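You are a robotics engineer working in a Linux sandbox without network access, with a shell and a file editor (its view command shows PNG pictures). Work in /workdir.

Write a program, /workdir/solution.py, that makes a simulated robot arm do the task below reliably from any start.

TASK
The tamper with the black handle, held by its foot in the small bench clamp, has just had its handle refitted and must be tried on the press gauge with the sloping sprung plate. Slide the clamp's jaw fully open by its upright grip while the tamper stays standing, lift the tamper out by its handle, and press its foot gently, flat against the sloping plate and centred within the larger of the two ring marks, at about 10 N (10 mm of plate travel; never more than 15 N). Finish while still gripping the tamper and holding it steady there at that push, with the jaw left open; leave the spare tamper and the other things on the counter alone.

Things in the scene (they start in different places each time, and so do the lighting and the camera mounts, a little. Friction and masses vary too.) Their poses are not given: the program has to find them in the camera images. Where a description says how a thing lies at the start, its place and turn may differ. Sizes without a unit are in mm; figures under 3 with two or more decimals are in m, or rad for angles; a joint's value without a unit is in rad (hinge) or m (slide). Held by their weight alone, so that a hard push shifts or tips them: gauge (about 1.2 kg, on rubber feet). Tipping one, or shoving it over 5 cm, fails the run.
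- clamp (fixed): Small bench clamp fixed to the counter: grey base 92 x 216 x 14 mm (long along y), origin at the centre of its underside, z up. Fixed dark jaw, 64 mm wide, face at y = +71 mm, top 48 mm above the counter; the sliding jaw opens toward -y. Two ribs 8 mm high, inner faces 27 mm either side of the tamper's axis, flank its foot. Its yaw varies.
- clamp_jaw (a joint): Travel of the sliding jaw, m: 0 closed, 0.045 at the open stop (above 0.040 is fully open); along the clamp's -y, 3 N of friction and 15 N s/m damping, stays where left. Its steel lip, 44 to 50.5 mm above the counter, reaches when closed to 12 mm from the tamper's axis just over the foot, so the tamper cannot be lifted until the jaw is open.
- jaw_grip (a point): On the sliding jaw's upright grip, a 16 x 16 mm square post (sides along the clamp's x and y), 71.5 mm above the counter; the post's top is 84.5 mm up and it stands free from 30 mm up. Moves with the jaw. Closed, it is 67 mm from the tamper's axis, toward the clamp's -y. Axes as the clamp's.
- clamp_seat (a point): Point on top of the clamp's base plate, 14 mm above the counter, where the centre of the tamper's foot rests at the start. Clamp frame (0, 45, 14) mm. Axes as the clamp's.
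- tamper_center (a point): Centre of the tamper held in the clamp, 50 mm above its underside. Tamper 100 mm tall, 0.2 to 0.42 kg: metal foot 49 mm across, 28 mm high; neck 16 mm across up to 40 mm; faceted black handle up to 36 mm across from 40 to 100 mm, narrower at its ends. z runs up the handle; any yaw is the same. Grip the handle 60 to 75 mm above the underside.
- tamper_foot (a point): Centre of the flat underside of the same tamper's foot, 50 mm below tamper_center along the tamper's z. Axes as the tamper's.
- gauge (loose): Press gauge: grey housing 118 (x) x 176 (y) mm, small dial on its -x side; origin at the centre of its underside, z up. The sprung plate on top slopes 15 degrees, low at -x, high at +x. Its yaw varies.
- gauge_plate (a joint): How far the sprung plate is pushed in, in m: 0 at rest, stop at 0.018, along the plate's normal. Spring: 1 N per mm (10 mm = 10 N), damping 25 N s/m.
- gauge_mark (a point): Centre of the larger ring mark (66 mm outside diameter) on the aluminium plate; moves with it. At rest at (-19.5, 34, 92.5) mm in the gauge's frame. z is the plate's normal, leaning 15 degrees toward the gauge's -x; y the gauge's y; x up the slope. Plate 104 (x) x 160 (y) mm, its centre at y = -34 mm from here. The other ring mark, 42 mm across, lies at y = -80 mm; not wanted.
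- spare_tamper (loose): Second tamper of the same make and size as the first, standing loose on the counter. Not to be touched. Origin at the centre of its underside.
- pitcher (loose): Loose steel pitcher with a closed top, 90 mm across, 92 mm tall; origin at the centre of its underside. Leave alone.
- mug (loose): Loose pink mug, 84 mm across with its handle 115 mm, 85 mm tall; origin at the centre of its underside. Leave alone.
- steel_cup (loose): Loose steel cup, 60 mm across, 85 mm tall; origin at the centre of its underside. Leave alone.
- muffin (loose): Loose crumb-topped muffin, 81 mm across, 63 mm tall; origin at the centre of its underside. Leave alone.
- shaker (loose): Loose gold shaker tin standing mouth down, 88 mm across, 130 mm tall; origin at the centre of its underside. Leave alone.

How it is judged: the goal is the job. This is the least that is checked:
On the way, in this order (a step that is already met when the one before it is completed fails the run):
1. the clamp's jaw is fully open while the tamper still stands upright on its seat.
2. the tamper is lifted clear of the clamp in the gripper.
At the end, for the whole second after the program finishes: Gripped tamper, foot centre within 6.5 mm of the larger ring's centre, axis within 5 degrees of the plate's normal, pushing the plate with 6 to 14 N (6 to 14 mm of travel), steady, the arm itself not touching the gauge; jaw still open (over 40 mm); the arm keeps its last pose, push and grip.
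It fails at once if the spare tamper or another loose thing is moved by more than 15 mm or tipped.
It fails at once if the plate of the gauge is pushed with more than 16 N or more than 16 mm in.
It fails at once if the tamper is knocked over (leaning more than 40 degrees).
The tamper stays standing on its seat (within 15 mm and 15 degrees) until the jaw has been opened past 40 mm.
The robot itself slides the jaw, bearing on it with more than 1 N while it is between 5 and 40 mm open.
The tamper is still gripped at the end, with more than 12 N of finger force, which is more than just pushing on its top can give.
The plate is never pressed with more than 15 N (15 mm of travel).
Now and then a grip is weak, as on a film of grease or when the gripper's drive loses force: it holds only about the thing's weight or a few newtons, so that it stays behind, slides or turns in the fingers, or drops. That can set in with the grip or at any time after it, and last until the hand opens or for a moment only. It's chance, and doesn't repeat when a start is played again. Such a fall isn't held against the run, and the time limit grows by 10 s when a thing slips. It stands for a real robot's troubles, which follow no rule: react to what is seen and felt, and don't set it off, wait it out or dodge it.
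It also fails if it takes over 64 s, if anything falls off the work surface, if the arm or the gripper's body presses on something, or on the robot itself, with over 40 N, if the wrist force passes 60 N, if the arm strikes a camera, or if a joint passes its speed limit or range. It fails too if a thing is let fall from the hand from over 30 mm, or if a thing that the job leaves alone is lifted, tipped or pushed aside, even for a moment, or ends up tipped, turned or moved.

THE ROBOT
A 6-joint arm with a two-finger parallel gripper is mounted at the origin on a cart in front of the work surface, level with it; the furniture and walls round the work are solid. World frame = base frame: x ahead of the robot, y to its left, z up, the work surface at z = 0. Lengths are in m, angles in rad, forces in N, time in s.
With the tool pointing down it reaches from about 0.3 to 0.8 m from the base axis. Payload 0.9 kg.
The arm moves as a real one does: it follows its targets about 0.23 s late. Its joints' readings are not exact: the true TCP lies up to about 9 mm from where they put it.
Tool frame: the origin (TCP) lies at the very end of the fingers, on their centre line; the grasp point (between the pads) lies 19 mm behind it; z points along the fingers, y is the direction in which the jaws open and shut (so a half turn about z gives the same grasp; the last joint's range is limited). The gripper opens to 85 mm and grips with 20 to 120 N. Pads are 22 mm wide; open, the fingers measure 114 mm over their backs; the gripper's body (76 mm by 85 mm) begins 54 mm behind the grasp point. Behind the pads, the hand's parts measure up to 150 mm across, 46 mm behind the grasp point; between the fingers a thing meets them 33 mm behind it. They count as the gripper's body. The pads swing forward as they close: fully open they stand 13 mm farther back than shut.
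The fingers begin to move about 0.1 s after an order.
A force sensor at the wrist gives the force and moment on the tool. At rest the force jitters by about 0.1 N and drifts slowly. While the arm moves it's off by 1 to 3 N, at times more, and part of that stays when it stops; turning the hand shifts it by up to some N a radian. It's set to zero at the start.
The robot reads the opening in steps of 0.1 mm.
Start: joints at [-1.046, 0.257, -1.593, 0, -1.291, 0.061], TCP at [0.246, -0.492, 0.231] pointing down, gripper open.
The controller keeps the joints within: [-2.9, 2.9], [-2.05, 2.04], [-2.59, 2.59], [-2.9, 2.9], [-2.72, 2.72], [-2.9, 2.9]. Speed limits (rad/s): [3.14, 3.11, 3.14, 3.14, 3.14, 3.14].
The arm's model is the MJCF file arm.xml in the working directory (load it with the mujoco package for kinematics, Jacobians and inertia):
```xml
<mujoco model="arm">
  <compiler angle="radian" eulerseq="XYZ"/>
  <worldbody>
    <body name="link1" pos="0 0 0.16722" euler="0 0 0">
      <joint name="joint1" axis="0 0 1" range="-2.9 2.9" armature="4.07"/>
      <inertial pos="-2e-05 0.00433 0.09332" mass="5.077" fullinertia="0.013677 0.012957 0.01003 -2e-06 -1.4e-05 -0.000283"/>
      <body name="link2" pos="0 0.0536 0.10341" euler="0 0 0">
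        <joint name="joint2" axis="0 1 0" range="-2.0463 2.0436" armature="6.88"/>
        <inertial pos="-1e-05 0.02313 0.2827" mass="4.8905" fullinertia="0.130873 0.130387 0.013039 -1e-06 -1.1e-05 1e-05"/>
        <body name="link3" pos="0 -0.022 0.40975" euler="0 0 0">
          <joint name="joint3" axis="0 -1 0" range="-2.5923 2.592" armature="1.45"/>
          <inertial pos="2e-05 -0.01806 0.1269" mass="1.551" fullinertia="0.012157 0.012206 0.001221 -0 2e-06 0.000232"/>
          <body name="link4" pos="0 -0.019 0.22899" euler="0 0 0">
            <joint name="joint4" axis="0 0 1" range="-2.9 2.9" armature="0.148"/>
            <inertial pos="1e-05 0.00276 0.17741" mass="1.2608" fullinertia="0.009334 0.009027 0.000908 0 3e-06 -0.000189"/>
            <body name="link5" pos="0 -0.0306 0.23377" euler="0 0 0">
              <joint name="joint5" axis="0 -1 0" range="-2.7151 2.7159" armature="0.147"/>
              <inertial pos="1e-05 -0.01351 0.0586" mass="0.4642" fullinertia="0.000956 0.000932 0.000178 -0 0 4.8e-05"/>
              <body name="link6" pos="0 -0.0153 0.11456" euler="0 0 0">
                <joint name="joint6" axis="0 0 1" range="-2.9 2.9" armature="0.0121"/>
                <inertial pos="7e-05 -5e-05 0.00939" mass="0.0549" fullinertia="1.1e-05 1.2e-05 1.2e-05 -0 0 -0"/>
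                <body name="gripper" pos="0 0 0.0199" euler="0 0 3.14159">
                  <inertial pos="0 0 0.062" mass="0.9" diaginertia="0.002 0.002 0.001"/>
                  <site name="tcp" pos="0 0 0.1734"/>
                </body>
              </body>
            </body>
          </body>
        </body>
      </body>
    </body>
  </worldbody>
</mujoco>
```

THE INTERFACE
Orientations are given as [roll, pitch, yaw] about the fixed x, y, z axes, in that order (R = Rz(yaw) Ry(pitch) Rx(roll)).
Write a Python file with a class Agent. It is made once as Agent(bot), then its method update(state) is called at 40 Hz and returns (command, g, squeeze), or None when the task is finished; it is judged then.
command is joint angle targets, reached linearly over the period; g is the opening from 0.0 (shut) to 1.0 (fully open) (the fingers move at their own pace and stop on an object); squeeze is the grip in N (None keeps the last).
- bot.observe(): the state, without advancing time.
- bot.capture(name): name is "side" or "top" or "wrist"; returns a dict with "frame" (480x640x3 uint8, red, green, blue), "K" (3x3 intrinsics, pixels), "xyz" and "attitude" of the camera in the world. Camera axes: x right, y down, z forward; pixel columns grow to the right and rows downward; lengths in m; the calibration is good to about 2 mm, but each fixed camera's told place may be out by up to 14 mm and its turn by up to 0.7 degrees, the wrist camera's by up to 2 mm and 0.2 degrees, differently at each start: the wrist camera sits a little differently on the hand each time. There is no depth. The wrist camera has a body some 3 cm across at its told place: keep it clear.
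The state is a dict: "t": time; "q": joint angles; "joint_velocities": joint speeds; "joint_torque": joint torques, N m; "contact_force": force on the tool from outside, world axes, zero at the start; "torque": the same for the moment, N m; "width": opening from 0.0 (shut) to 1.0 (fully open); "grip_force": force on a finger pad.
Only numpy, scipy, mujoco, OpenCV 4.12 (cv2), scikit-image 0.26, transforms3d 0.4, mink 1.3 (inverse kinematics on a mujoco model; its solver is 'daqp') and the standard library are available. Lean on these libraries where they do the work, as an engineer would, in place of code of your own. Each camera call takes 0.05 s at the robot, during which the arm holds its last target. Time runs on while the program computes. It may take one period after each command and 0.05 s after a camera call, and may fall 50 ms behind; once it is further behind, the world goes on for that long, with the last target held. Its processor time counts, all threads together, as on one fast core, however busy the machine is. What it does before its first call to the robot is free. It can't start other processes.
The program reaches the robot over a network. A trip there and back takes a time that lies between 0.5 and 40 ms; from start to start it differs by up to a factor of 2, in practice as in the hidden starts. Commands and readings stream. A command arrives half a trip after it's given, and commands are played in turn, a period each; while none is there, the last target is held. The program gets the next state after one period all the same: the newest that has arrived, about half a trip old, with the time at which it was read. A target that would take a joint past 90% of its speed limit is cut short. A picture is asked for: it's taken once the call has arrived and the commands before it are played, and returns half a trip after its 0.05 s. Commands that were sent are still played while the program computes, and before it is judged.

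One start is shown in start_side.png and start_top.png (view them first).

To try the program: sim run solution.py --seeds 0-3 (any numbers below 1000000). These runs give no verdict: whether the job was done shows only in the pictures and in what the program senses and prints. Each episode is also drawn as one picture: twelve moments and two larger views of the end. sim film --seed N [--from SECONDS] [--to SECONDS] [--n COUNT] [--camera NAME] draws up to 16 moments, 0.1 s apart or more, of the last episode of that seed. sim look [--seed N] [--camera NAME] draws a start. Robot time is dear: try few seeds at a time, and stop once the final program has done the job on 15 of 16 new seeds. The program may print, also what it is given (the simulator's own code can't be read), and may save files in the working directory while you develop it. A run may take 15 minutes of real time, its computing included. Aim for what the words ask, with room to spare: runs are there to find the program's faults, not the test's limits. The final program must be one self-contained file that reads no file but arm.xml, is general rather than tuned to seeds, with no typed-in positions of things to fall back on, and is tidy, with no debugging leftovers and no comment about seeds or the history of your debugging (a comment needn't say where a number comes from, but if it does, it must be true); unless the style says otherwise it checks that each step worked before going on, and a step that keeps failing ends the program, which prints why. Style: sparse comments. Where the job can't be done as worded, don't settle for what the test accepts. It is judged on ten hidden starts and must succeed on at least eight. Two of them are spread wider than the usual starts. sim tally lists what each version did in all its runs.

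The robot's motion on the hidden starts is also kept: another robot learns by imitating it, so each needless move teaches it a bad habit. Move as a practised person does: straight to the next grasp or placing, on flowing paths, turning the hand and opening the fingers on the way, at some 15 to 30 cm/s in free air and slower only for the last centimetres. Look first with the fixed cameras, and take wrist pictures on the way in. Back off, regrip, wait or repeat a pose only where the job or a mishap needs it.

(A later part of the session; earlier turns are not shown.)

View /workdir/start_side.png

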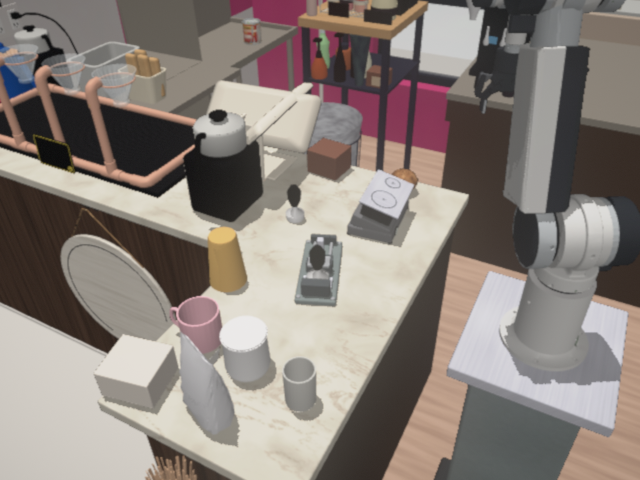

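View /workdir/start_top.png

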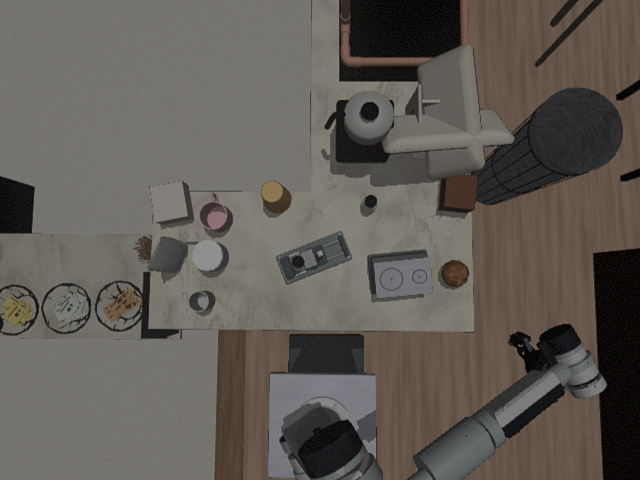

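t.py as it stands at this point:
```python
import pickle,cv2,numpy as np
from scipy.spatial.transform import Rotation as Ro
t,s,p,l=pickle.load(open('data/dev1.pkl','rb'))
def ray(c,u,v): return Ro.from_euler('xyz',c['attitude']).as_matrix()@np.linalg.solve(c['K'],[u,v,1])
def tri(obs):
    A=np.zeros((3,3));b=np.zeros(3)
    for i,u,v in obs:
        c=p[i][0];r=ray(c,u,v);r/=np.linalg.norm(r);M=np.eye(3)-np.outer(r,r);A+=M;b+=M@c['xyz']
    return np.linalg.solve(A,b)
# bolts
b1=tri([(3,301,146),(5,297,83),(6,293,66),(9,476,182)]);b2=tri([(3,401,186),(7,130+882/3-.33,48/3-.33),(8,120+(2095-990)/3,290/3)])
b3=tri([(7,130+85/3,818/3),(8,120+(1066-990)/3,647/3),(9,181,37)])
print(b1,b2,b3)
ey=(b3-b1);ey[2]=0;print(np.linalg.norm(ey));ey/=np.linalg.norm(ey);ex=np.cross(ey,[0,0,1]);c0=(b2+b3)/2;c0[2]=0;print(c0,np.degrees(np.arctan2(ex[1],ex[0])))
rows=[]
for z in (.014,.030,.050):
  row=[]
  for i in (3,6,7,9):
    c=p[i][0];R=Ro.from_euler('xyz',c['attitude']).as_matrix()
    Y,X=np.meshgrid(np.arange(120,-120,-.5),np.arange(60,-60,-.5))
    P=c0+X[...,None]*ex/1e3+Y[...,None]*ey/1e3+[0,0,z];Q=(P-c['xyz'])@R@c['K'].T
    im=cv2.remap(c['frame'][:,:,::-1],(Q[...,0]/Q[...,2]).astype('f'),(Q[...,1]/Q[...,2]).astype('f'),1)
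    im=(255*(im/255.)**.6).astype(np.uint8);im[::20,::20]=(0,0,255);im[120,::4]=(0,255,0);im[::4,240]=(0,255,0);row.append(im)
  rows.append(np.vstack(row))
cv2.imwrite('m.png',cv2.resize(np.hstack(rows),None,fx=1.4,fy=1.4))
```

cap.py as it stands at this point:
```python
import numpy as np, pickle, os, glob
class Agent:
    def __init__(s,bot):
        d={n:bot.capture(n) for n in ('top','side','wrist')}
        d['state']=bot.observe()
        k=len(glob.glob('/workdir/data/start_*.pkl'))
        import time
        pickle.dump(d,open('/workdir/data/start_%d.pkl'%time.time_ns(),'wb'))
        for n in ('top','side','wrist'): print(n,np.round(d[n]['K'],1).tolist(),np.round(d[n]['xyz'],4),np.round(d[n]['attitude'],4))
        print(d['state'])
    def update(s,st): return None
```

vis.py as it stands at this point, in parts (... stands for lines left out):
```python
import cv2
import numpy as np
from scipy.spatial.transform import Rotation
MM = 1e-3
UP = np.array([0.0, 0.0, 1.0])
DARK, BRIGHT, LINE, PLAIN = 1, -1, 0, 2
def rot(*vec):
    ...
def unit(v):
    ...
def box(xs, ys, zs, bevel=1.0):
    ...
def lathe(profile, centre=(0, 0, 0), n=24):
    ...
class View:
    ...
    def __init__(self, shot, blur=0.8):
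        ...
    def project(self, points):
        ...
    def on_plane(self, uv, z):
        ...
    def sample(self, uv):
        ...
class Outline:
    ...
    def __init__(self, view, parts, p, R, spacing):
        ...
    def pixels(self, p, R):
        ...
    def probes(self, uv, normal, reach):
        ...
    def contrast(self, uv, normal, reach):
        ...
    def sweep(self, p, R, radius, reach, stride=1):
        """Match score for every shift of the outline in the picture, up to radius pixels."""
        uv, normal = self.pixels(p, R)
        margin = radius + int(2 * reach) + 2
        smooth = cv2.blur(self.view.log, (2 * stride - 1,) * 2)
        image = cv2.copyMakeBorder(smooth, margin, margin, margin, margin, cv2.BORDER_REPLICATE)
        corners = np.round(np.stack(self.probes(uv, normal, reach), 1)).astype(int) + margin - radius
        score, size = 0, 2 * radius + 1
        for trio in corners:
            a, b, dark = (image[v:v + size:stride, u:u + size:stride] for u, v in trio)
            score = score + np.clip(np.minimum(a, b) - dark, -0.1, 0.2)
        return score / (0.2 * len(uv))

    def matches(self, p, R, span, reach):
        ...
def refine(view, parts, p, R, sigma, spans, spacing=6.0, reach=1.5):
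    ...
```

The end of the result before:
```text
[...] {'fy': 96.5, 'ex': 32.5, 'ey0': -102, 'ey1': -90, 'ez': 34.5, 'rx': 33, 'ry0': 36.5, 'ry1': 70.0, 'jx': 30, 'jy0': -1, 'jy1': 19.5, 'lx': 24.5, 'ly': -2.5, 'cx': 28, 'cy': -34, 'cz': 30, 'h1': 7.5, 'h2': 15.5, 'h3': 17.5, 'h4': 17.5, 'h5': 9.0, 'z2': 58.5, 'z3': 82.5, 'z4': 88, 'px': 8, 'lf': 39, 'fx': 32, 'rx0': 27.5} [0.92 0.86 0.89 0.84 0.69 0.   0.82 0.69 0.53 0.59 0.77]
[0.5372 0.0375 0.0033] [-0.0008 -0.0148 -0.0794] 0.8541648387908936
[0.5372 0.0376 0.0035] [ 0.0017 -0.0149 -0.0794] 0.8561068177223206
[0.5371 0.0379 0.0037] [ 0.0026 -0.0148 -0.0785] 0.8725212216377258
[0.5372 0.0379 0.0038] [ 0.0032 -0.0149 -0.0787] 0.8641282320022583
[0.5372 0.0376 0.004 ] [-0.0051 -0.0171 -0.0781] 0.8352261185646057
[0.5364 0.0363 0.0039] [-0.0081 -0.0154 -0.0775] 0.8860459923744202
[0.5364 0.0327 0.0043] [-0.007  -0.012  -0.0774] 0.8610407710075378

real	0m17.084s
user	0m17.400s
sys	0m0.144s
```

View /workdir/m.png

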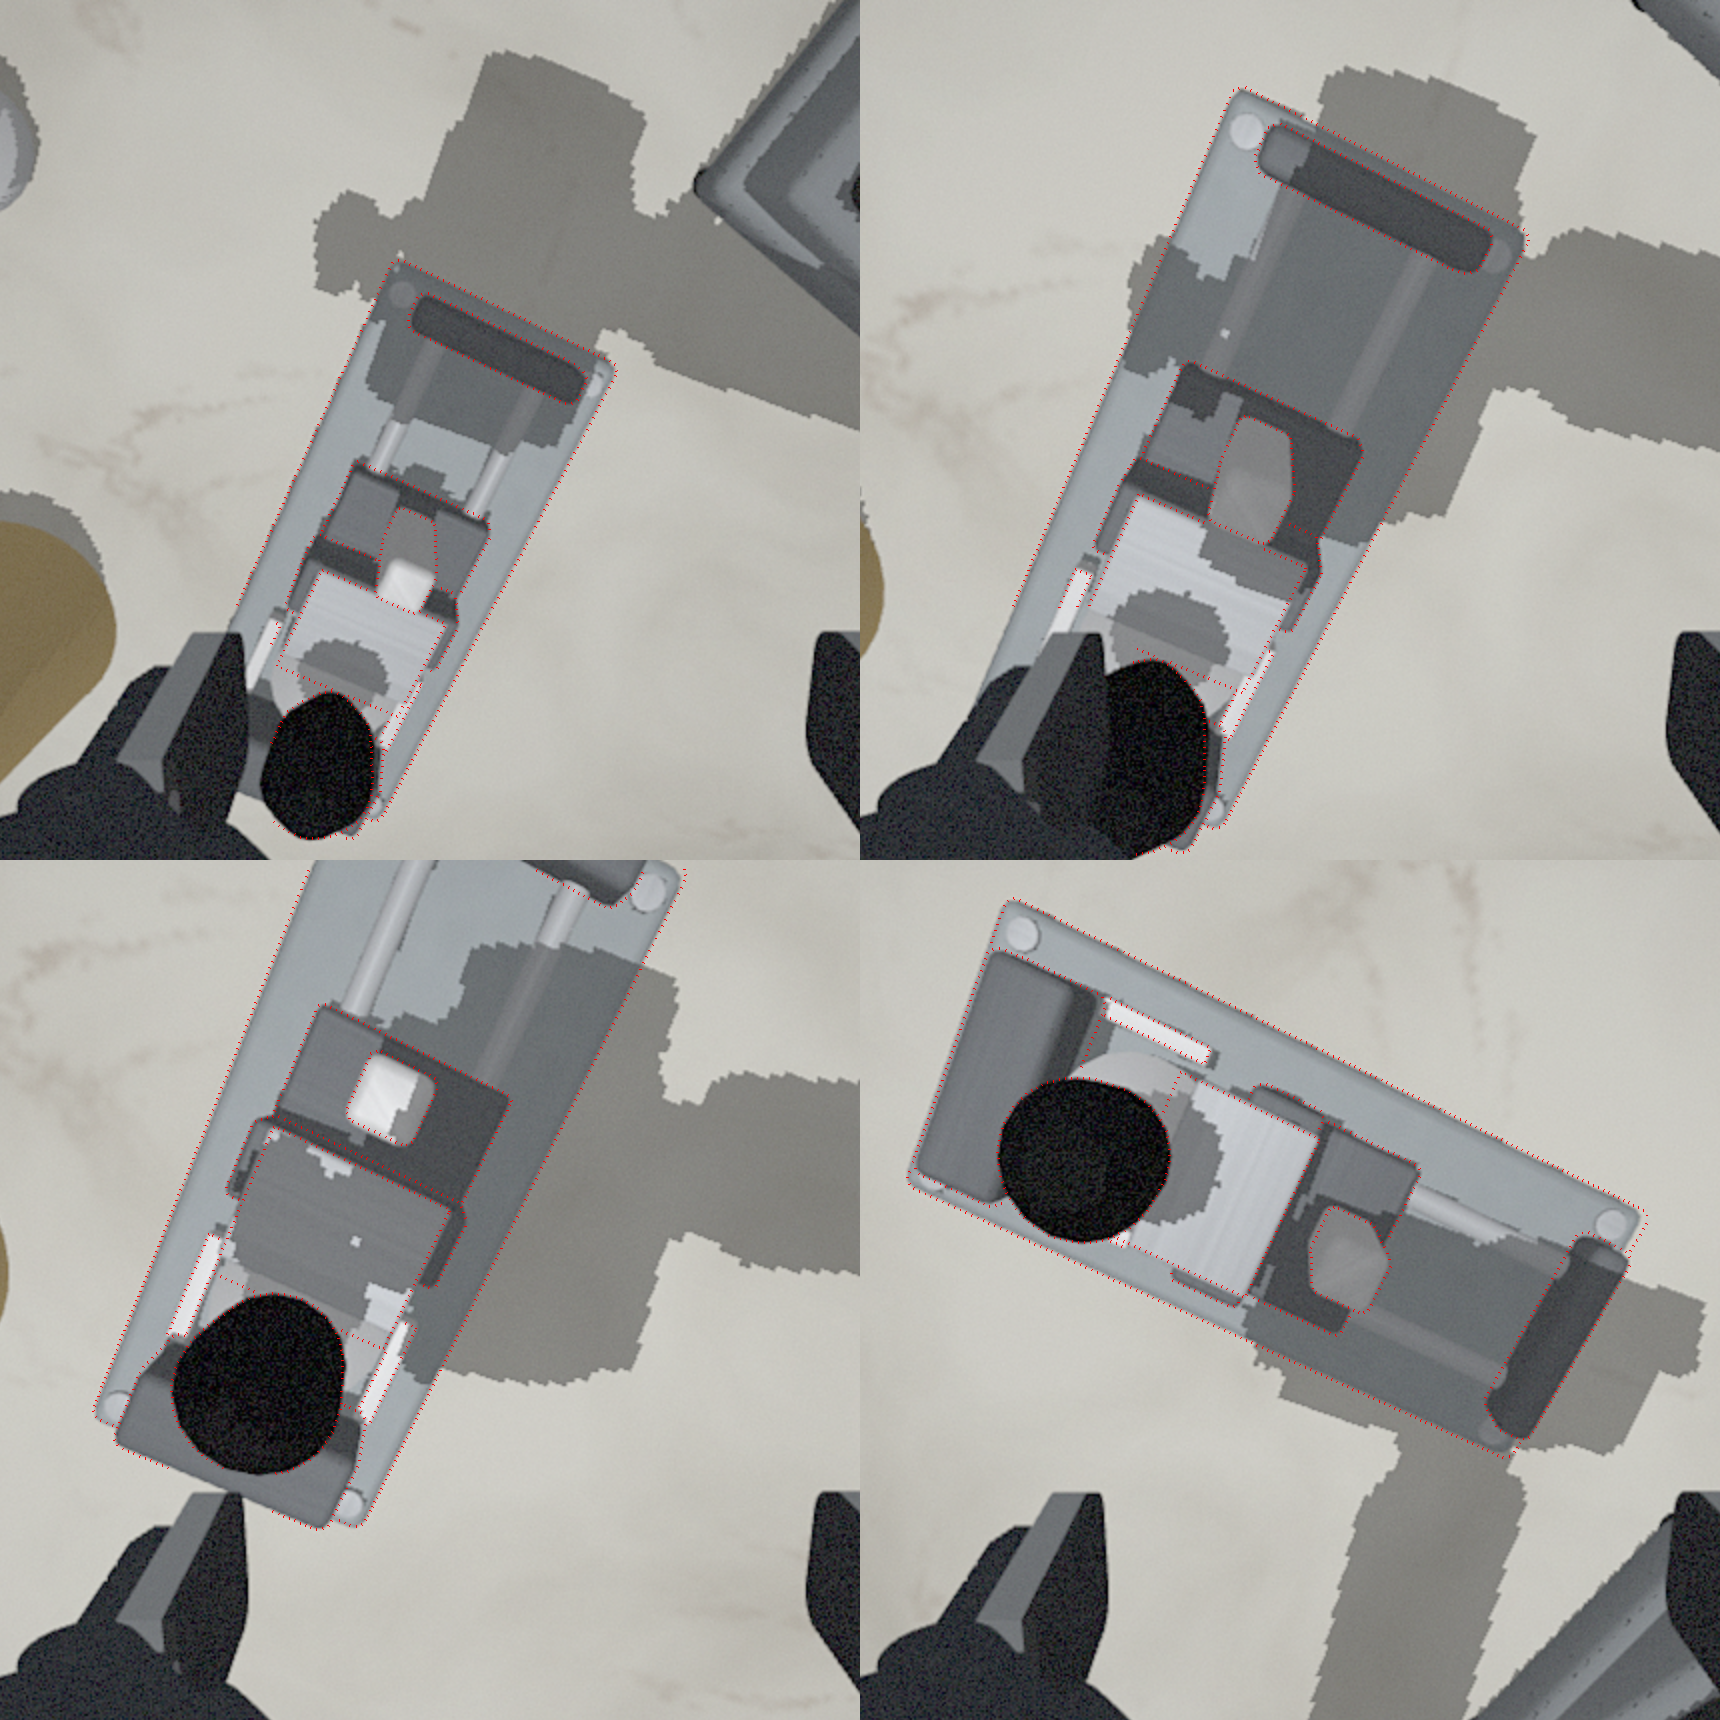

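```bash
cd /workdir; cat >> vis.py <<'E'


HANDLE_PROFILE = [(40, 8), (58, 15.5), (82, 17.7), (89, 17.2), (100, 9.5)]
SEAT = np.array([0, 45, 14]) * MM
POST = np.array([0, -22, 71.5]) * MM
TILT = np.radians(15)
MARK = np.array([-19.5, 34, 92.5]) * MM
SLOPE = rot(0, -TILT, 0)
HANDLE = [(lathe(HANDLE_PROFILE), DARK)]
PLATE = [(box((-52, 52), (-114, 46), (-3, 0), 0.5), BRIGHT),
         (lathe([(0, 32)], n=48), LINE), (lathe([(0, 20)], (0, -80, 0), n=48), LINE)]


def clamp_parts(travel=0.0):
    fixed = [(box((-46, 46), (-108, 108), (0, 14), 2), DARK),
             (box((-32, 32), (-102, -90), (12, 34), 2), DARK),
             (box((-33, -27), (36, 70), (21, 22), 0.3), BRIGHT),
             (box((27, 33), (36, 70), (21, 22), 0.3), BRIGHT),
             (box((-32, 32), (71, 97), (12, 48), 2), DARK),
             (lathe([(0, 24.5), (16, 24.5), (28, 10)]) + SEAT, PLAIN)]
    jaw = [(box((-28, 28), (-34, 0), (14, 30)), DARK), (box((-30, 30), (-1, 19.5), (14, 44)), DARK),
           (box((-24.5, 24.5), (-2.5, 33), (49, 50.5), 0.5), BRIGHT),
           (box((-8, 8), (-30, -14), (30, 84.5), 1.5), BRIGHT)]
    return fixed + [(points - [0, travel, 0], shade) for points, shade in jaw] + [(HANDLE[0][0] + SEAT, DARK)]


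def in_reach(p):
    return p[0] > 0.2 and 0.28 < np.hypot(p[0], p[1]) < 0.82


def candidates(view, part, z, count, reach):
    """Places within the arm's reach where a round part, its origin at height z, matches best."""
    centre = view.on_plane(view.K[:2, 2], z)
    radius = 220
    score = Outline(view, [part], centre, np.eye(3), 2.0).sweep(centre, np.eye(3), radius, reach)
    rows, cols = np.nonzero((score == cv2.dilate(score, np.ones((9, 9)))) & (score > 0.1))
    order = np.argsort(-score[rows, cols])
    places = (view.on_plane(view.K[:2, 2] + (cols[i] - radius, rows[i] - radius), z) for i in order)
    return list(itertools.islice(filter(in_reach, places), count))


def search(view, parts, lean, anchor, places, reach):
    """Best pose of a thing standing on the counter with its anchor point at one of the places."""
    below = view.on_plane(view.K[:2, 2], places[0][2]) - lean @ anchor
    outline = Outline(view, parts, below, lean, 2.5)
    turns = Rotation.from_euler("z", np.arange(0, 360, 3)[:, None], degrees=True).as_matrix() @ lean
    points, tangents = (np.swapaxes(turns @ x.T, 1, 2) for x in (outline.points - anchor, outline.tangents))
    sign = np.where(outline.shade == BRIGHT, -1, 1)[:, None]
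    ranked = []
    for place in places:
        uv = view.project(place + points)
        t = unit(view.project(place + points + MM * tangents) - uv)
        score = outline.contrast(uv, t[..., ::-1] * [1, -1] * sign, reach).clip(-0.1, 0.2).mean(1)
        ranked.append((score.max(), place, turns[score.argmax()]))
    ranked.sort(key=lambda r: -r[0])
    upright = (0.02, 0.02, 1e-5, 1e-5, 1e-5, 0.1)
    fits = [refine(view, parts, place - R @ anchor, R, upright, (3, 2, 2), 2.5, 1.0) for _, place, R in ranked[:3]]
    return max(fits, key=lambda fit: fit[2])


def find_clamp(view):
    knob = lathe([(0, 17.5)]), DARK
    anchor = SEAT + 85 * MM * UP
    return search(view, clamp_parts(), np.eye(3), anchor, candidates(view, knob, anchor[2], 10, 1.5), 1.5)


def find_plate(view):
    return search(view, PLATE, SLOPE, np.zeros(3), candidates(view, PLATE[1], MARK[2], 6, 1.3), 1.3)
E
sed -i '1i import itertools' vis.py
for s in $(seq 25 60); do sim look --seed $s --camera top >/dev/null; done
cat > t2.py <<'E'
from vis import *
import pickle,time,glob
cv2.setNumThreads(1)
t=pickle.load(open('data/dev1.pkl','rb'))[0]
ims=[]
for i in range(16,76):
    f=cv2.imread('pics/look_%d.png'%i);t0=time.time();v=View({**t,'frame':f[:,:,::-1].copy()},.5)
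    c=find_clamp(v);g=find_plate(v);dt=time.time()-t0
    print(i,c[0].round(3),round(np.degrees(np.arctan2(c[1][1,0],c[1][0,0]))),round(c[2],2),g[0].round(3),round(np.degrees(np.arctan2(g[1][1,0],g[1][0,0]))),round(g[2],2),round(dt,3))
    for P,r in ((clamp_parts(),c),(PLATE,g)):
        for a in Outline(v,P,r[0],r[1],3).pixels(r[0],r[1])[0]: f[int(a[1]+.5),int(a[0]+.5)]=(0,0,255)
    ims.append(f[170:330,190:480])
cv2.imwrite('m.png',np.vstack([np.hstack(ims[i:i+6]) for i in range(0,60,6)]))
W=[pickle.load(open(f,'rb'))['wrist']['frame'] for f in sorted(glob.glob('data/start_*'))]
cv2.imwrite('m2.png',np.vstack([cv2.resize((255*(np.hstack([w[295:410,150:250,::-1],w[295:410,480:580,::-1]])/255)**.6).astype('u1'),None,fx=4,fy=4,interpolation=0) for w in W]))
E
python t2.py
```

View /workdir/m.png

View /workdir/m2.png

```text
16 [ 0.456 -0.202  0.   ] -1 0.98 [0.515 0.203 0.092] -5 0.87 0.099
17 [ 0.464 -0.094  0.   ] 17 0.96 [0.471 0.189 0.092] 2 0.78 0.094
18 [ 0.587 -0.108  0.   ] 8 0.96 [0.479 0.19  0.092] 14 0.68 0.093
19 [ 0.448 -0.208  0.   ] -13 0.95 [0.464 0.188 0.093] -11 0.81 0.09
20 [ 0.531  0.105 -0.   ] -11 0.93 [ 0.42  -0.174  0.092] 1 0.71 0.126
21 [0.608 0.004 0.   ] -7 0.96 [ 0.429 -0.177  0.092] -9 0.85 0.127
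22 [0.578 0.137 0.   ] 1 0.95 [ 0.639 -0.103  0.093] -18 0.94 0.125
23 [ 0.722 -0.028 -0.   ] 70 0.19 [ 0.48  -0.181  0.092] -4 0.73 0.127
24 [ 0.738 -0.095  0.   ] 94 0.23 [0.426 0.149 0.092] 6 0.86 0.091
25 [ 0.544  0.102 -0.   ] -15 0.88 [ 0.455 -0.147  0.092] 17 0.67 0.09
26 [0.486 0.072 0.   ] -22 0.86 [ 0.486 -0.148  0.093] -18 0.99 0.088
27 [ 0.788 -0.057  0.   ] 98 0.28 [ 0.431 -0.129  0.092] -16 0.7 0.105
28 [0.465 0.127 0.   ] 11 0.98 [ 0.465 -0.089  0.092] 12 0.9 0.09
29 [ 0.547 -0.258  0.   ] 18 0.96 [0.432 0.032 0.092] 11 0.94 0.089
30 [ 0.49  -0.119  0.   ] 19 0.92 [0.47  0.175 0.092] -22 0.85 0.086
31 [ 0.445  0.086 -0.   ] 3 0.96 [ 0.417 -0.139  0.092] 23 0.69 0.086
32 [ 0.48  -0.013  0.   ] -5 0.96 [ 0.551 -0.23   0.093] 10 0.87 0.087
33 [ 0.6   -0.161 -0.   ] -19 0.93 [0.433 0.113 0.092] 4 0.75 0.093
34 [ 0.772 -0.034 -0.   ] 75 0.23 [0.47  0.134 0.092] 2 0.73 0.112
35 [ 0.512  0.193 -0.   ] -10 0.86 [ 0.401 -0.168  0.092] 9 0.7 0.113
36 [ 0.735 -0.006 -0.   ] 87 0.18 [ 0.428 -0.067  0.092] 13 0.67 0.114
37 [ 0.573 -0.134 -0.   ] 19 0.97 [0.444 0.126 0.092] 5 0.7 0.115
38 [0.458 0.222 0.   ] -19 0.89 [ 0.44  -0.155  0.092] -14 0.83 0.114
39 [ 0.478 -0.206  0.   ] 12 0.96 [0.446 0.177 0.092] -17 0.88 0.115
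40 [0.494 0.    0.   ] 11 0.9 [ 0.383 -0.27   0.092] -10 0.84 0.113
41 [0.448 0.05  0.   ] 10 0.95 [ 0.567 -0.219  0.092] -15 0.92 0.114
42 [ 0.535 -0.132 -0.   ] -9 0.94 [0.48  0.146 0.092] -16 0.92 0.113
43 [ 0.58  -0.075  0.   ] -14 0.98 [0.431 0.141 0.092] 3 0.98 0.114
44 [ 0.55  -0.129  0.   ] -12 0.97 [0.457 0.175 0.092] 6 0.85 0.113
45 [ 0.519  0.145 -0.   ] 3 0.92 [ 0.64  -0.08   0.092] -19 0.87 0.112
46 [0.553 0.07  0.   ] -9 0.89 [ 0.594 -0.189  0.092] -21 0.86 0.113
47 [0.475 0.028 0.   ] -12 0.97 [ 0.591 -0.087  0.092] -7 0.7 0.112
48 [ 0.552 -0.3    0.   ] -11 0.92 [0.461 0.171 0.092] 2 0.9 0.114
49 [0.559 0.101 0.   ] 8 0.91 [ 0.446 -0.193  0.092] 20 0.89 0.113
50 [ 0.533 -0.301  0.   ] 20 0.96 [0.465 0.052 0.092] 19 0.82 0.11
51 [0.437 0.146 0.   ] -4 0.94 [ 0.455 -0.192  0.092] 17 0.88 0.112
52 [ 0.525 -0.274  0.   ] 8 0.95 [0.475 0.232 0.092] -21 0.74 0.112
53 [ 0.517 -0.193  0.   ] -6 0.97 [0.557 0.227 0.092] -18 0.73 0.111
54 [ 0.577 -0.139  0.   ] 3 0.94 [0.524 0.147 0.092] -18 0.7 0.111
55 [ 0.524 -0.171  0.   ] -22 0.95 [0.455 0.166 0.093] -9 0.83 0.113
56 [ 0.485 -0.093  0.   ] -2 0.98 [0.438 0.195 0.092] -15 0.85 0.111
57 [0.562 0.072 0.   ] 7 0.89 [ 0.48  -0.165  0.092] 11 0.91 0.109
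58 [ 0.546 -0.015  0.   ] 17 1.0 [ 0.547 -0.217  0.092] -10 0.83 0.111
59 [ 0.56  -0.157  0.   ] 11 0.9 [0.448 0.11  0.092] -2 0.96 0.113
60 [ 0.546  0.171 -0.   ] 15 0.85 [ 0.426 -0.165  0.092] 5 0.99 0.114
61 [ 0.575 -0.246  0.   ] -1 0.96 [0.529 0.179 0.092] 1 0.91 0.112
62 [ 0.509 -0.266  0.   ] 2 0.96 [0.443 0.184 0.092] 14 0.92 0.114
63 [ 0.493  0.074 -0.   ] -17 0.95 [ 0.457 -0.147  0.092] -21 0.85 0.113
64 [0.549 0.03  0.   ] -7 0.97 [ 0.467 -0.211  0.092] -1 0.94 0.114
65 [0.522 0.097 0.   ] 21 0.93 [ 0.421 -0.182  0.092] 2 0.8 0.113
66 [ 0.59  -0.083  0.   ] -14 0.98 [0.52  0.182 0.092] 9 0.83 0.116
67 [ 0.448 -0.06   0.   ] -22 0.97 [0.516 0.197 0.092] -22 0.97 0.105
68 [0.458 0.01  0.   ] -13 0.96 [ 0.574 -0.135  0.092] 8 0.97 0.097
69 [ 0.462 -0.133 -0.   ] -4 0.98 [0.477 0.203 0.092] 16 0.85 0.093
70 [ 0.454 -0.196  0.   ] 4 0.97 [0.428 0.144 0.092] 19 0.94 0.094
71 [0.57  0.134 0.   ] 20 0.87 [ 0.535 -0.14   0.092] -14 0.86 0.09
72 [ 0.478 -0.14   0.   ] 9 0.97 [0.442 0.162 0.092] 5 0.86 0.104
73 [0.506 0.16  0.   ] -20 0.89 [ 0.618 -0.14   0.092] -19 0.8 0.096
74 [ 0.391 -0.18  -0.   ] -5 0.94 [0.421 0.104 0.092] 23 0.75 0.103
75 [ 0.468 -0.098  0.   ] 18 0.9 [0.517 0.184 0.092] 4 0.9 0.106
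```

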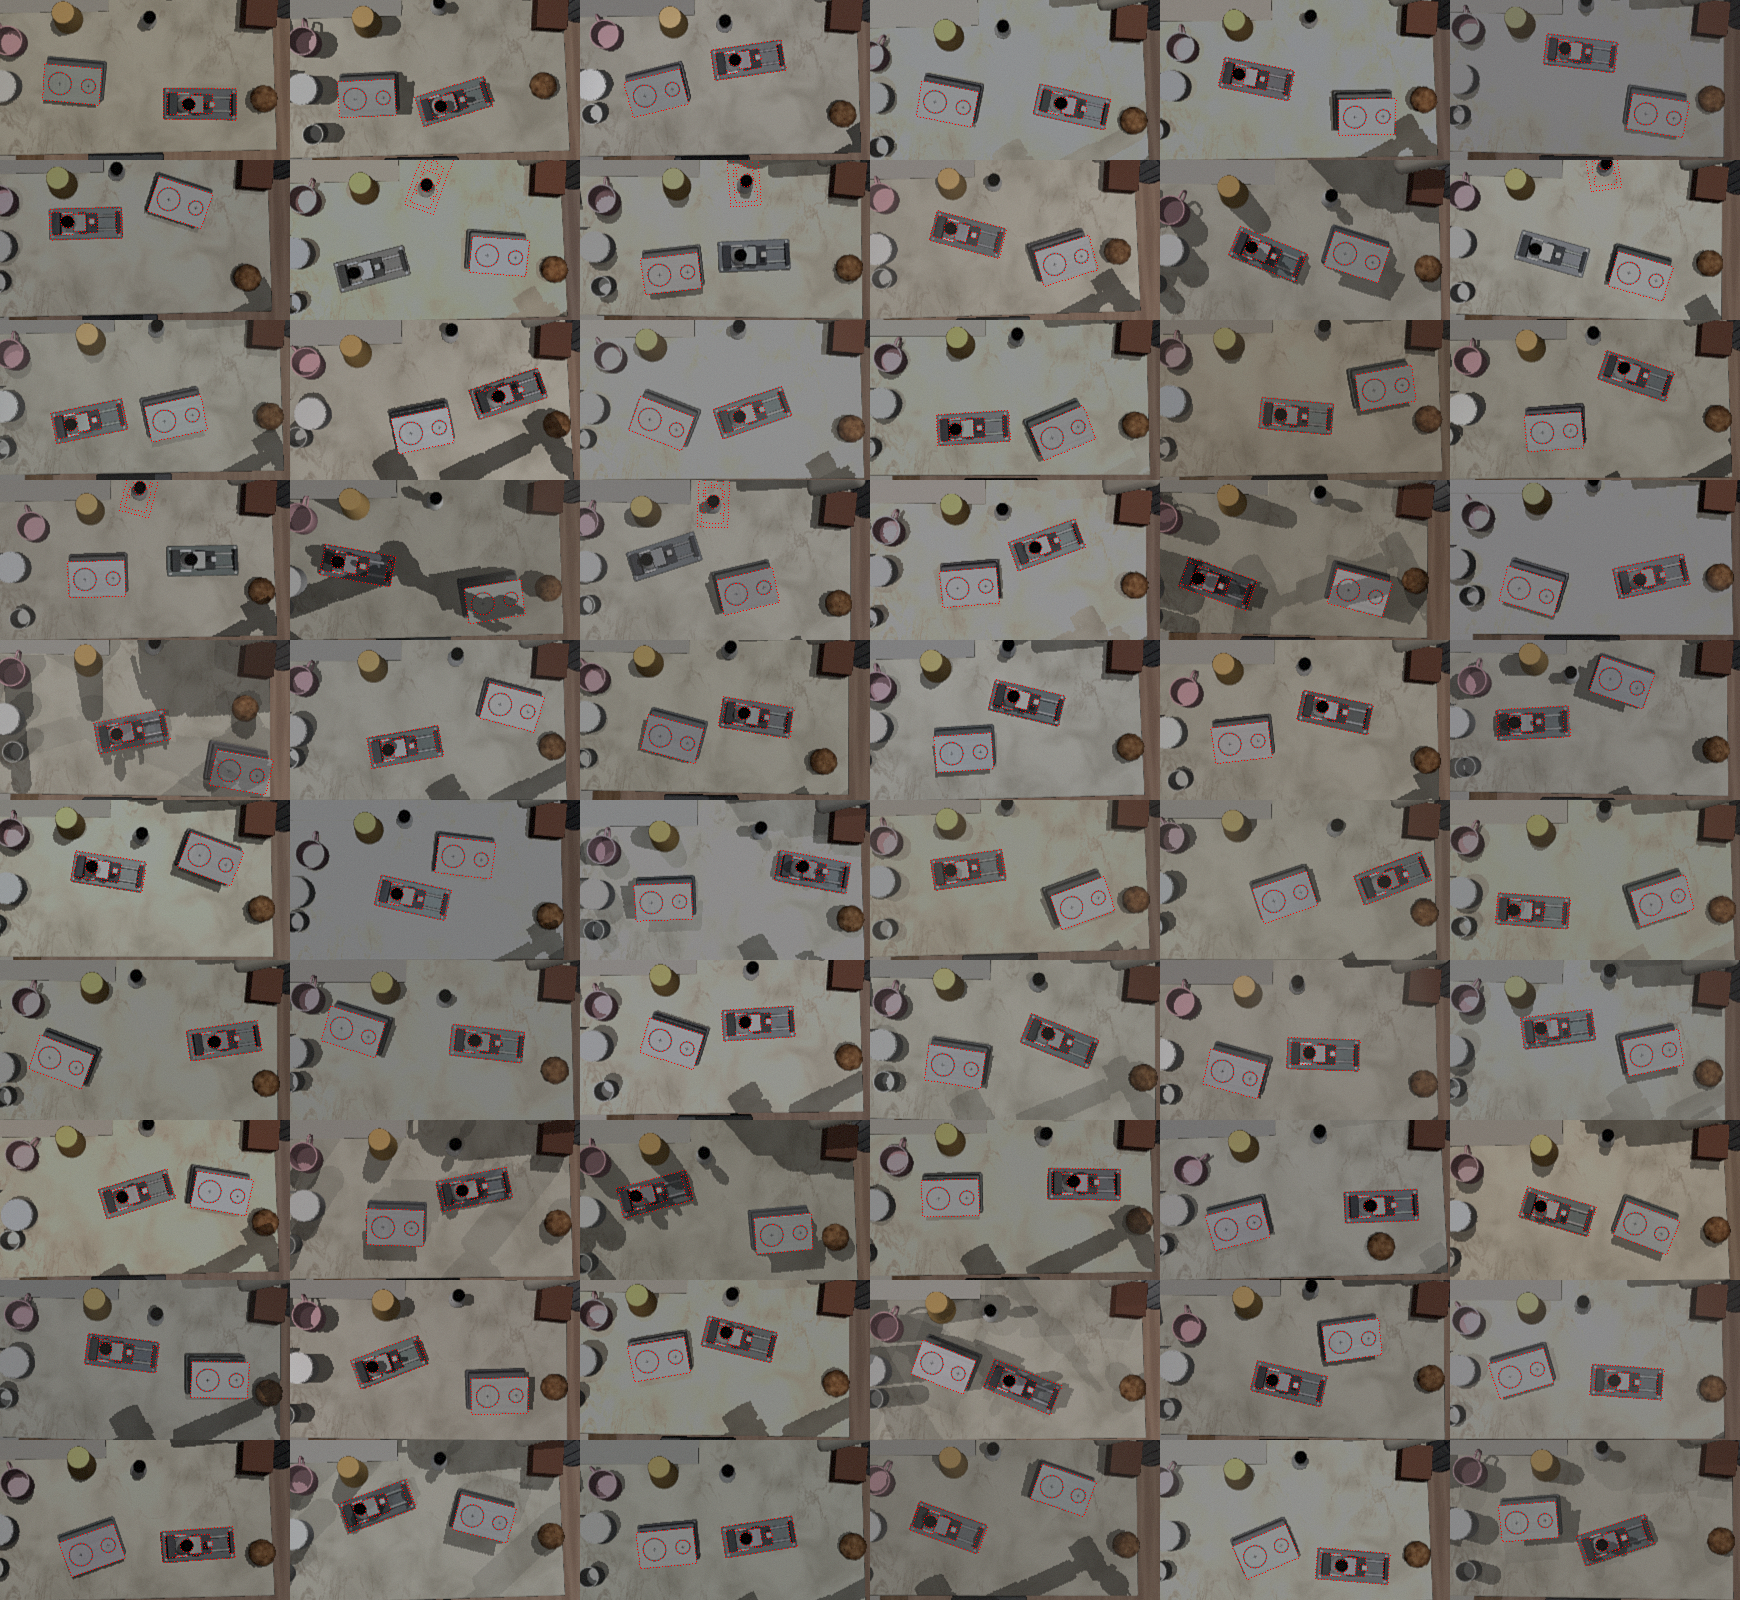

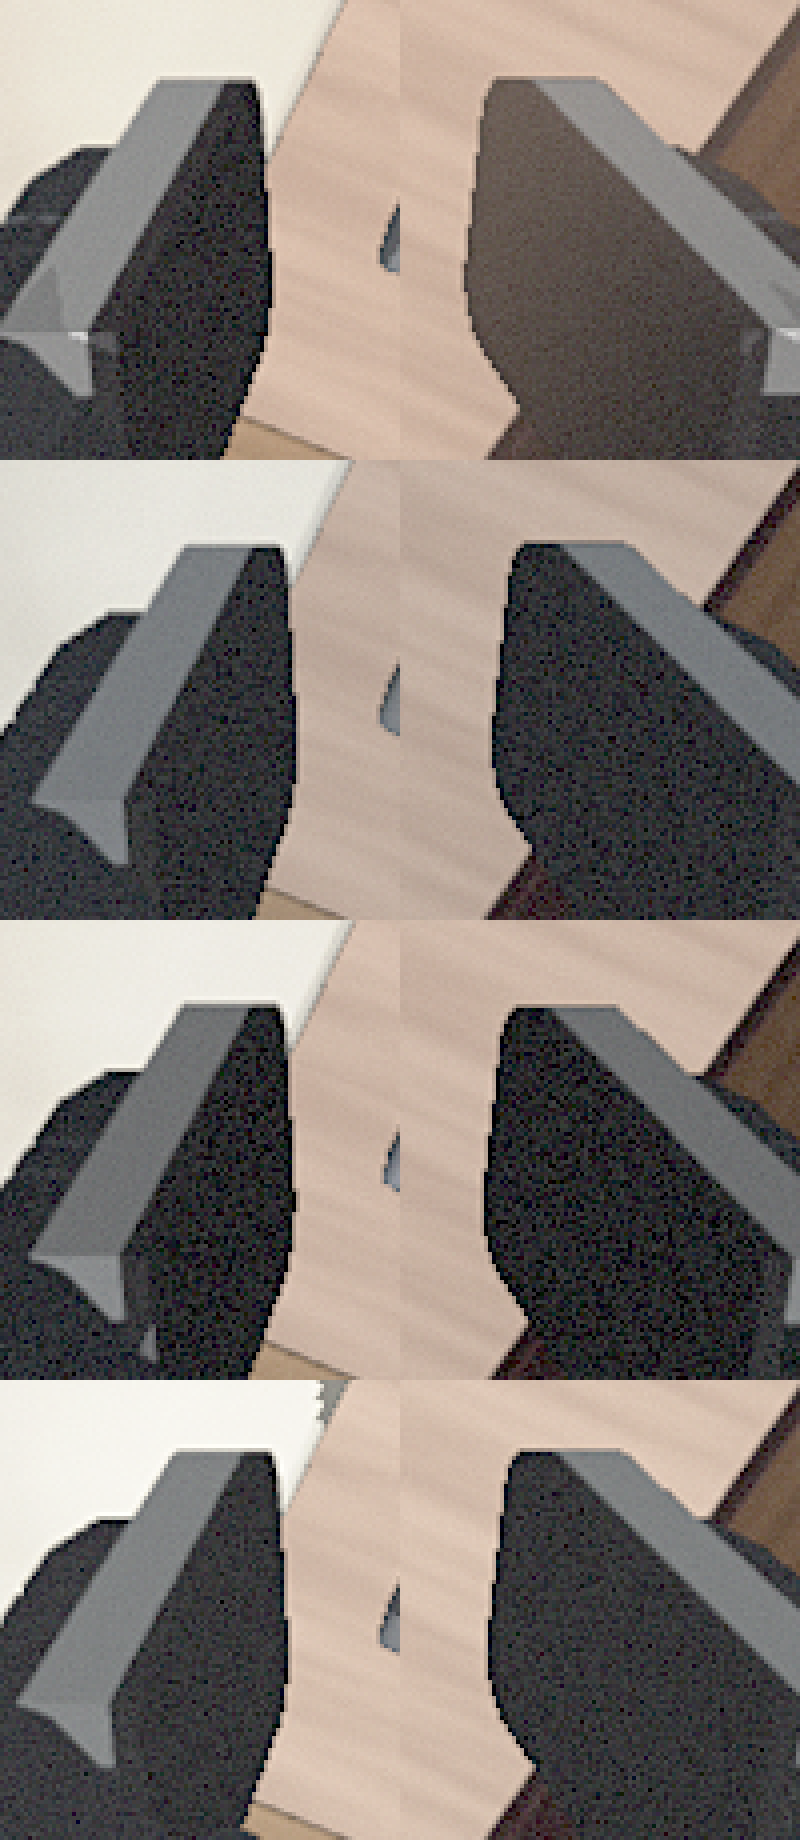

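```bash
cd /workdir; python - <<'E'
s=open('vis.py').read()
s=s.replace("score + np.clip(np.minimum(a, b) - dark, -0.1, 0.2)\n        return score / (0.2 * len(uv))","score + saturate(np.minimum(a, b) - dark)\n        return score / len(uv)")
s=s.replace("outline.contrast(uv, t[..., ::-1] * [1, -1] * sign, reach).clip(-0.1, 0.2).mean(1)","saturate(outline.contrast(uv, t[..., ::-1] * [1, -1] * sign, reach)).mean(1)")
s=s.replace("def box(","def saturate(contrast):\n    return contrast / (np.abs(contrast) + 0.15)\n\n\ndef box(",1)
open('vis.py','w').write(s)
E
python t2.py | awk '{print}' | python -c "
import sys,re
for l in sys.stdin:
    a=re.findall(r'\] (-?\d+) ([\d.]+)',l)
    if float(a[0][1])<.85 or float(a[1][1])<.68: print(l,end='')"
cat > ctl.py <<'E'


DT = 0.025
LAG = 0.25
OPENING = 0.085
PAD_BACK = 0.019
GRIP_HEIGHT = 0.071
CRUISE = 0.28
DOWN = np.diag([1.0, -1.0, -1.0])


def attitude(pose):
    """A hand pose is x, y, z, yaw, and a lean about the world's x and y."""
    return rot(pose[4], pose[5], 0) @ rot(0, 0, pose[3]) @ DOWN


class Arm:
    """Kinematics, and a hand path made of smooth strokes that may overlap."""

    def __init__(self):
        self.model = mujoco.MjModel.from_xml_path("arm.xml")
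        self.data = mujoco.MjData(self.model)
        self.strokes = []

    def start(self, q):
        self.q = np.array(q, float)
        p, R = self.fk(q)
        self.pose = np.r_[p, np.arctan2(R[1, 0], R[0, 0]), 0, 0]
        self.goal = self.pose.copy()

    def fk(self, q):
        self.data.qpos[:] = q
        mujoco.mj_kinematics(self.model, self.data)
        return self.data.site_xpos[0].copy(), self.data.site_xmat[0].reshape(3, 3).copy()

    def shift(self, change, duration, delay=0.0):
        change = np.r_[change, np.zeros(6 - len(change))]
        self.goal = self.goal + change
        self.strokes.append([change, duration, -delay])

    def time_to(self, goal, speed=CRUISE):
        change = goal - self.goal
        cruise = max(np.linalg.norm(change[:3]) / speed, np.linalg.norm(change[3:]) / 1.2)
        return cruise + min(0.4, max(cruise, 0.2))

    def move(self, goal, duration=None, delay=0.0):
        self.shift(goal - self.goal, duration or self.time_to(goal), delay)

    def halt(self):
        self.strokes, self.goal = [], self.pose.copy()

    def time_left(self):
        return max((duration - age for _, duration, age in self.strokes), default=0.0)

    @staticmethod
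    def progress(t, duration):
        ramp = min(0.4, duration / 2)
        t = min(max(t, 0.0), duration)
        rise, fall = min(t, ramp), min(duration - t, ramp)
        lost = lambda s: (s + ramp / np.pi * np.sin(np.pi * s / ramp)) / 2
        return (t - lost(rise) - (ramp - fall - lost(ramp) + lost(fall))) / (duration - ramp)

    def step(self):
        self.pose = self.goal.copy()
        for stroke in self.strokes:
            stroke[2] += DT
            self.pose -= stroke[0] * (1 - self.progress(stroke[2], stroke[1]))
        self.strokes = [s for s in self.strokes if s[2] < s[1]]
        wanted, J, q = attitude(self.pose), np.zeros((6, 6)), self.q
        for _ in range(2):
            p, R = self.fk(q)
            mujoco.mj_comPos(self.model, self.data)
            mujoco.mj_jacSite(self.model, self.data, J[:3], J[3:], 0)
            error = np.r_[self.pose[:3] - p, cv2.Rodrigues(wanted @ R.T)[0].ravel()]
            q = q + J.T @ np.linalg.solve(J @ J.T + 1e-5 * np.eye(6), error)
        low, high = self.model.jnt_range.T
        self.q = np.clip(self.q + np.clip(q - self.q, -2.5 * DT, 2.5 * DT), low + 0.03, high - 0.03)
        return self.q
E
cat > v1.py <<'E'


def track(view, parts, p, R, radius):
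    outline = Outline(view, parts, p, R, 12.0)
    if len(outline.points) < 10:
        return p, R, 0.0
    score = outline.sweep(p, R, radius, 3.0, 2)
    row, col = np.unravel_index(score.argmax(), score.shape)
    centre = p + R @ outline.points.mean(0)
    p = p + view.on_plane(view.project(centre) + 2 * np.array([col, row]) - radius, centre[2]) - centre
    return refine(view, parts, p, R, (0.02, 0.02, 0.01, 0.003, 0.003, 0.05), (8, 5, 3, 2))


class Agent:
    def __init__(self, bot):
        cv2.setNumThreads(1)
        self.bot, self.arm = bot, Arm()
        self.opening, self.squeeze = OPENING, 30.0
        self.job = self.run()

    def update(self, state):
        self.state = state
        self.force = np.array(state["contact_force"]); self.width = state["width"] * OPENING
        self.tcp, self.hand = self.arm.fk(state["q"])
        if next(self.job, "done") == "done":
            return None
        return self.arm.step(), self.opening / OPENING, self.squeeze

    def wait(self, s):
        for _ in range(round(s / DT)): yield

    def until(self, left):
        while self.arm.time_left() > left: yield

    def look(self):
        view = View(self.bot.capture("wrist"))
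        half = int(self.width / 2 * 3400) - 10
        view.hidden[290:, :365 - half] = view.hidden[290:, 365 + half:] = view.hidden[440:] = 255
        return view

    def see_clamp(self, radius, travel=0):
        p, R, q = track(self.look(), clamp_parts(travel), *self.clamp, radius)
        print('clamp', round(self.state['t'], 2), p.round(4), Rotation.from_matrix(R).as_rotvec().round(4), q)
        if q > .5: self.clamp = p, R

    def over(self, point, rise=0):
        p, R = self.clamp
        return np.r_[p + R @ (point + (rise - PAD_BACK) * UP), np.arctan2(-R[1, 1], -R[0, 1]), 0, 0]

    def run(self):
        arm = self.arm
        arm.start(self.state["q"])
        top = View(self.bot.capture("top"), 0.5)
        c, g = find_clamp(top), find_plate(top)
        print(c[0], c[2], g[0], g[2])
        self.clamp = c[:2]
        arm.move(self.over(POST, 0.105))
        yield from self.until(0.25)
        self.see_clamp(60)
        arm.move(self.over(POST, 0.105), 0.45)
        arm.shift(-0.105 * UP, 0.9, 0.05)
        yield from self.wait(0.35)
        self.see_clamp(10)
        self.opening = 0.045
        arm.move(self.over(POST), 0.4)
        yield from self.until(0)
        yield from self.wait(0.1)
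        self.opening = 0
        yield from self.wait(0.6)
        self.look()
        ey = self.clamp[1][:, 1]
        arm.shift(-0.045 * ey, 0.9)
        yield from self.until(0)
        f0 = self.force
        for i in range(30):
            arm.shift(-0.00015 * ey, DT); yield
            if (self.force - f0) @ ey > 6: break
        self.look()
        self.opening = 0.068
        yield from self.wait(0.3)
        grip = SEAT + GRIP_HEIGHT * UP
        arm.move(self.over(grip), 0.9)
        arm.shift(0.025 * UP, 0.45); arm.shift(-0.025 * UP, 0.5, 0.55)
        yield from self.wait(0.65)
        self.see_clamp(10, 0.045)
        arm.move(self.over(grip), 0.35)
        yield from self.until(0)
        yield from self.wait(0.1)
        self.look()
        self.opening, self.squeeze = 0, 70
        yield from self.wait(0.6)
        self.look()
        mark = g[0] + self.clamp[0] - c[0]; R = g[1]
        def at(gap):
            n = R[:, 2]; lean = np.cross(UP, n); lean *= np.arccos(n[2]) / np.linalg.norm(lean)
            return np.r_[mark + n * (gap + GRIP_HEIGHT - PAD_BACK), arm.goal[3], lean[:2]]
        arm.shift(0.125 * UP - 0.004 * ey, 0.9)
        yield from self.wait(0.6)
        self.look()
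        arm.move(at(0.045))
        yield from self.until(0.5)
        self.look()
        yield from self.until(0.0)
        for i in range(2):
            v = self.look(); v.hidden[215:, 285:440] = 255
            p, Rn, q = track(v, PLATE, mark, R, 30); print('plate', p, p - mark, Rn[:, 2], q)
            if q > .5: mark, R = p, Rn
            arm.move(at(0.02 - 0.017 * i), 0.5)
            yield from self.until(0)
        yield from self.wait(0.3)
        f0 = self.force
        arm.move(at(-0.009), 0.6)
        yield from self.wait(1.2)
        print('F', (self.force - f0) @ R)
        v = self.look(); v.hidden[215:, 285:440] = 255
        p, Rn, q = track(v, PLATE, mark - .009 * R[:, 2], R, 10); print('plate', (p - mark) @ R, Rn[:, 2], q)
E
cat > devtail.py <<'E'


import pickle, time as _time
_Agent = Agent
class _Bot:
    def __init__(s, bot, owner): s.b, s.o = bot, owner
    def observe(s): return s.b.observe()
    def capture(s, n):
        c = s.b.capture(n); s.o._pics.append((n, c, s.o.state)); return c
class Agent(_Agent):
    def __init__(s, bot):
        s._pics, s._log = [], []; s._name = '/workdir/data/run_%d.pkl' % _time.time_ns()
        super().__init__(_Bot(bot, s)); print(s._name)
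    def update(s, st):
        try: r = super().update(st)
        except Exception:
            pickle.dump((s._pics, s._log), open(s._name, 'wb')); raise
        s._log.append((st, s.arm.pose.copy(), s.tcp, s.hand, s.opening))
        if r is None: pickle.dump((s._pics, s._log), open(s._name, 'wb'))
        return r
E
(echo "import mujoco"; cat vis.py ctl.py v1.py devtail.py) > dev.py
python -c "
from dev import *
print([round(Arm.progress(t,1.2),3) for t in np.arange(0,1.21,.1)])"
cat > show.py <<'E'
import sys,pickle,cv2,numpy as np
pics,log=pickle.load(open(sys.argv[1],'rb'))
ims=[]
for n,c,st in pics:
    if n!='wrist' and len(ims)==0: continue
    im=(255*(c['frame'][:,:,::-1]/255.)**.7).astype('u1').copy();cv2.putText(im,'%.2f'%st['t'],(5,25),0,.8,(0,0,255),2);ims.append(im)
while len(ims)%4: ims.append(ims[0]*0)
im=np.vstack([np.hstack(ims[i:i+4]) for i in range(0,len(ims),4)]);cv2.imwrite('m.png',cv2.resize(im,None,fx=.78,fy=.78,interpolation=cv2.INTER_AREA))
step=int(sys.argv[2]) if len(sys.argv)>2 else 0
np.set_printoptions(suppress=True,linewidth=200,precision=1,floatmode='fixed')
if step:
  for st,pose,tcp,hand,op in log[::step]:
    if len(sys.argv)>3 and not float(sys.argv[3])<st['t']<float(sys.argv[4]): continue
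    print('%.2f'%st['t'],tcp*1e3,(pose[:3]-tcp)*1e3,'Ftool',st['contact_force']@hand,'M',100*st['torque']@hand,'w %.1f/%.0f g %.1f'%(st['width']*85,op*1e3,st['grip_force']))
E
sim run dev.py --seeds 1
```

```text
25 [ 0.544  0.102 -0.   ] -15 0.87 [ 0.455 -0.147  0.092] 17 0.67 0.104
36 [ 0.54   0.141 -0.   ] 18 0.85 [ 0.428 -0.067  0.092] 13 0.67 0.093
[np.float64(0.0), np.float64(0.006), np.float64(0.045), np.float64(0.131), np.float64(0.25), np.float64(0.375), np.float64(0.5), np.float64(0.625), np.float64(0.75), np.float64(0.756), np.float64(0.795), np.float64(0.881), np.float64(1.0)]
seed 1: ran (13.8 s)
  peaks (forces smoothed over 0.04 s; joint_speed as a share of its limit): {'wrist_N': 47.45, 'joint_speed': 0.31}
  printed:
    /workdir/data/run_1799217813840897807.pkl
    [ 4.10143532e-01 -2.06126049e-01  1.03365948e-08] 0.9865265488624573 [0.47649103 0.19434117 0.09249999] 0.8476147651672363
    clamp 1.37 [ 0.425  -0.2231  0.0034] [-0.001  -0.0011 -0.0253] 0.8074555397033691
    clamp 1.8 [ 0.4258 -0.2233  0.0034] [-0.0025 -0.0052 -0.026 ] 0.7347697019577026
    clamp 5.93 [ 0.4262 -0.2227  0.0029] [-0.0049 -0.0058 -0.0269] 0.7362984418869019
    plate [0.49034944 0.18475436 0.09265048] [-0.0022351   0.00699838 -0.0027546 ] [-0.25760822  0.02590618  0.9659021 ] 0.7443416118621826
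    plate [0.49017184 0.18536184 0.09291805] [-0.0001776   0.00060747  0.00026757] [-0.25793782  0.02552966  0.96582417] 0.634953498840332
    F [-2.84362051  0.16856127 12.50834335]
    plate [ 0.0001174  -0.00014726 -0.01251641] [-0.25784615  0.02580865  0.96584123] 0.5919904112815857
seed 1 drawn, picture: /workdir/pics/film_6_1.png
1 run
```

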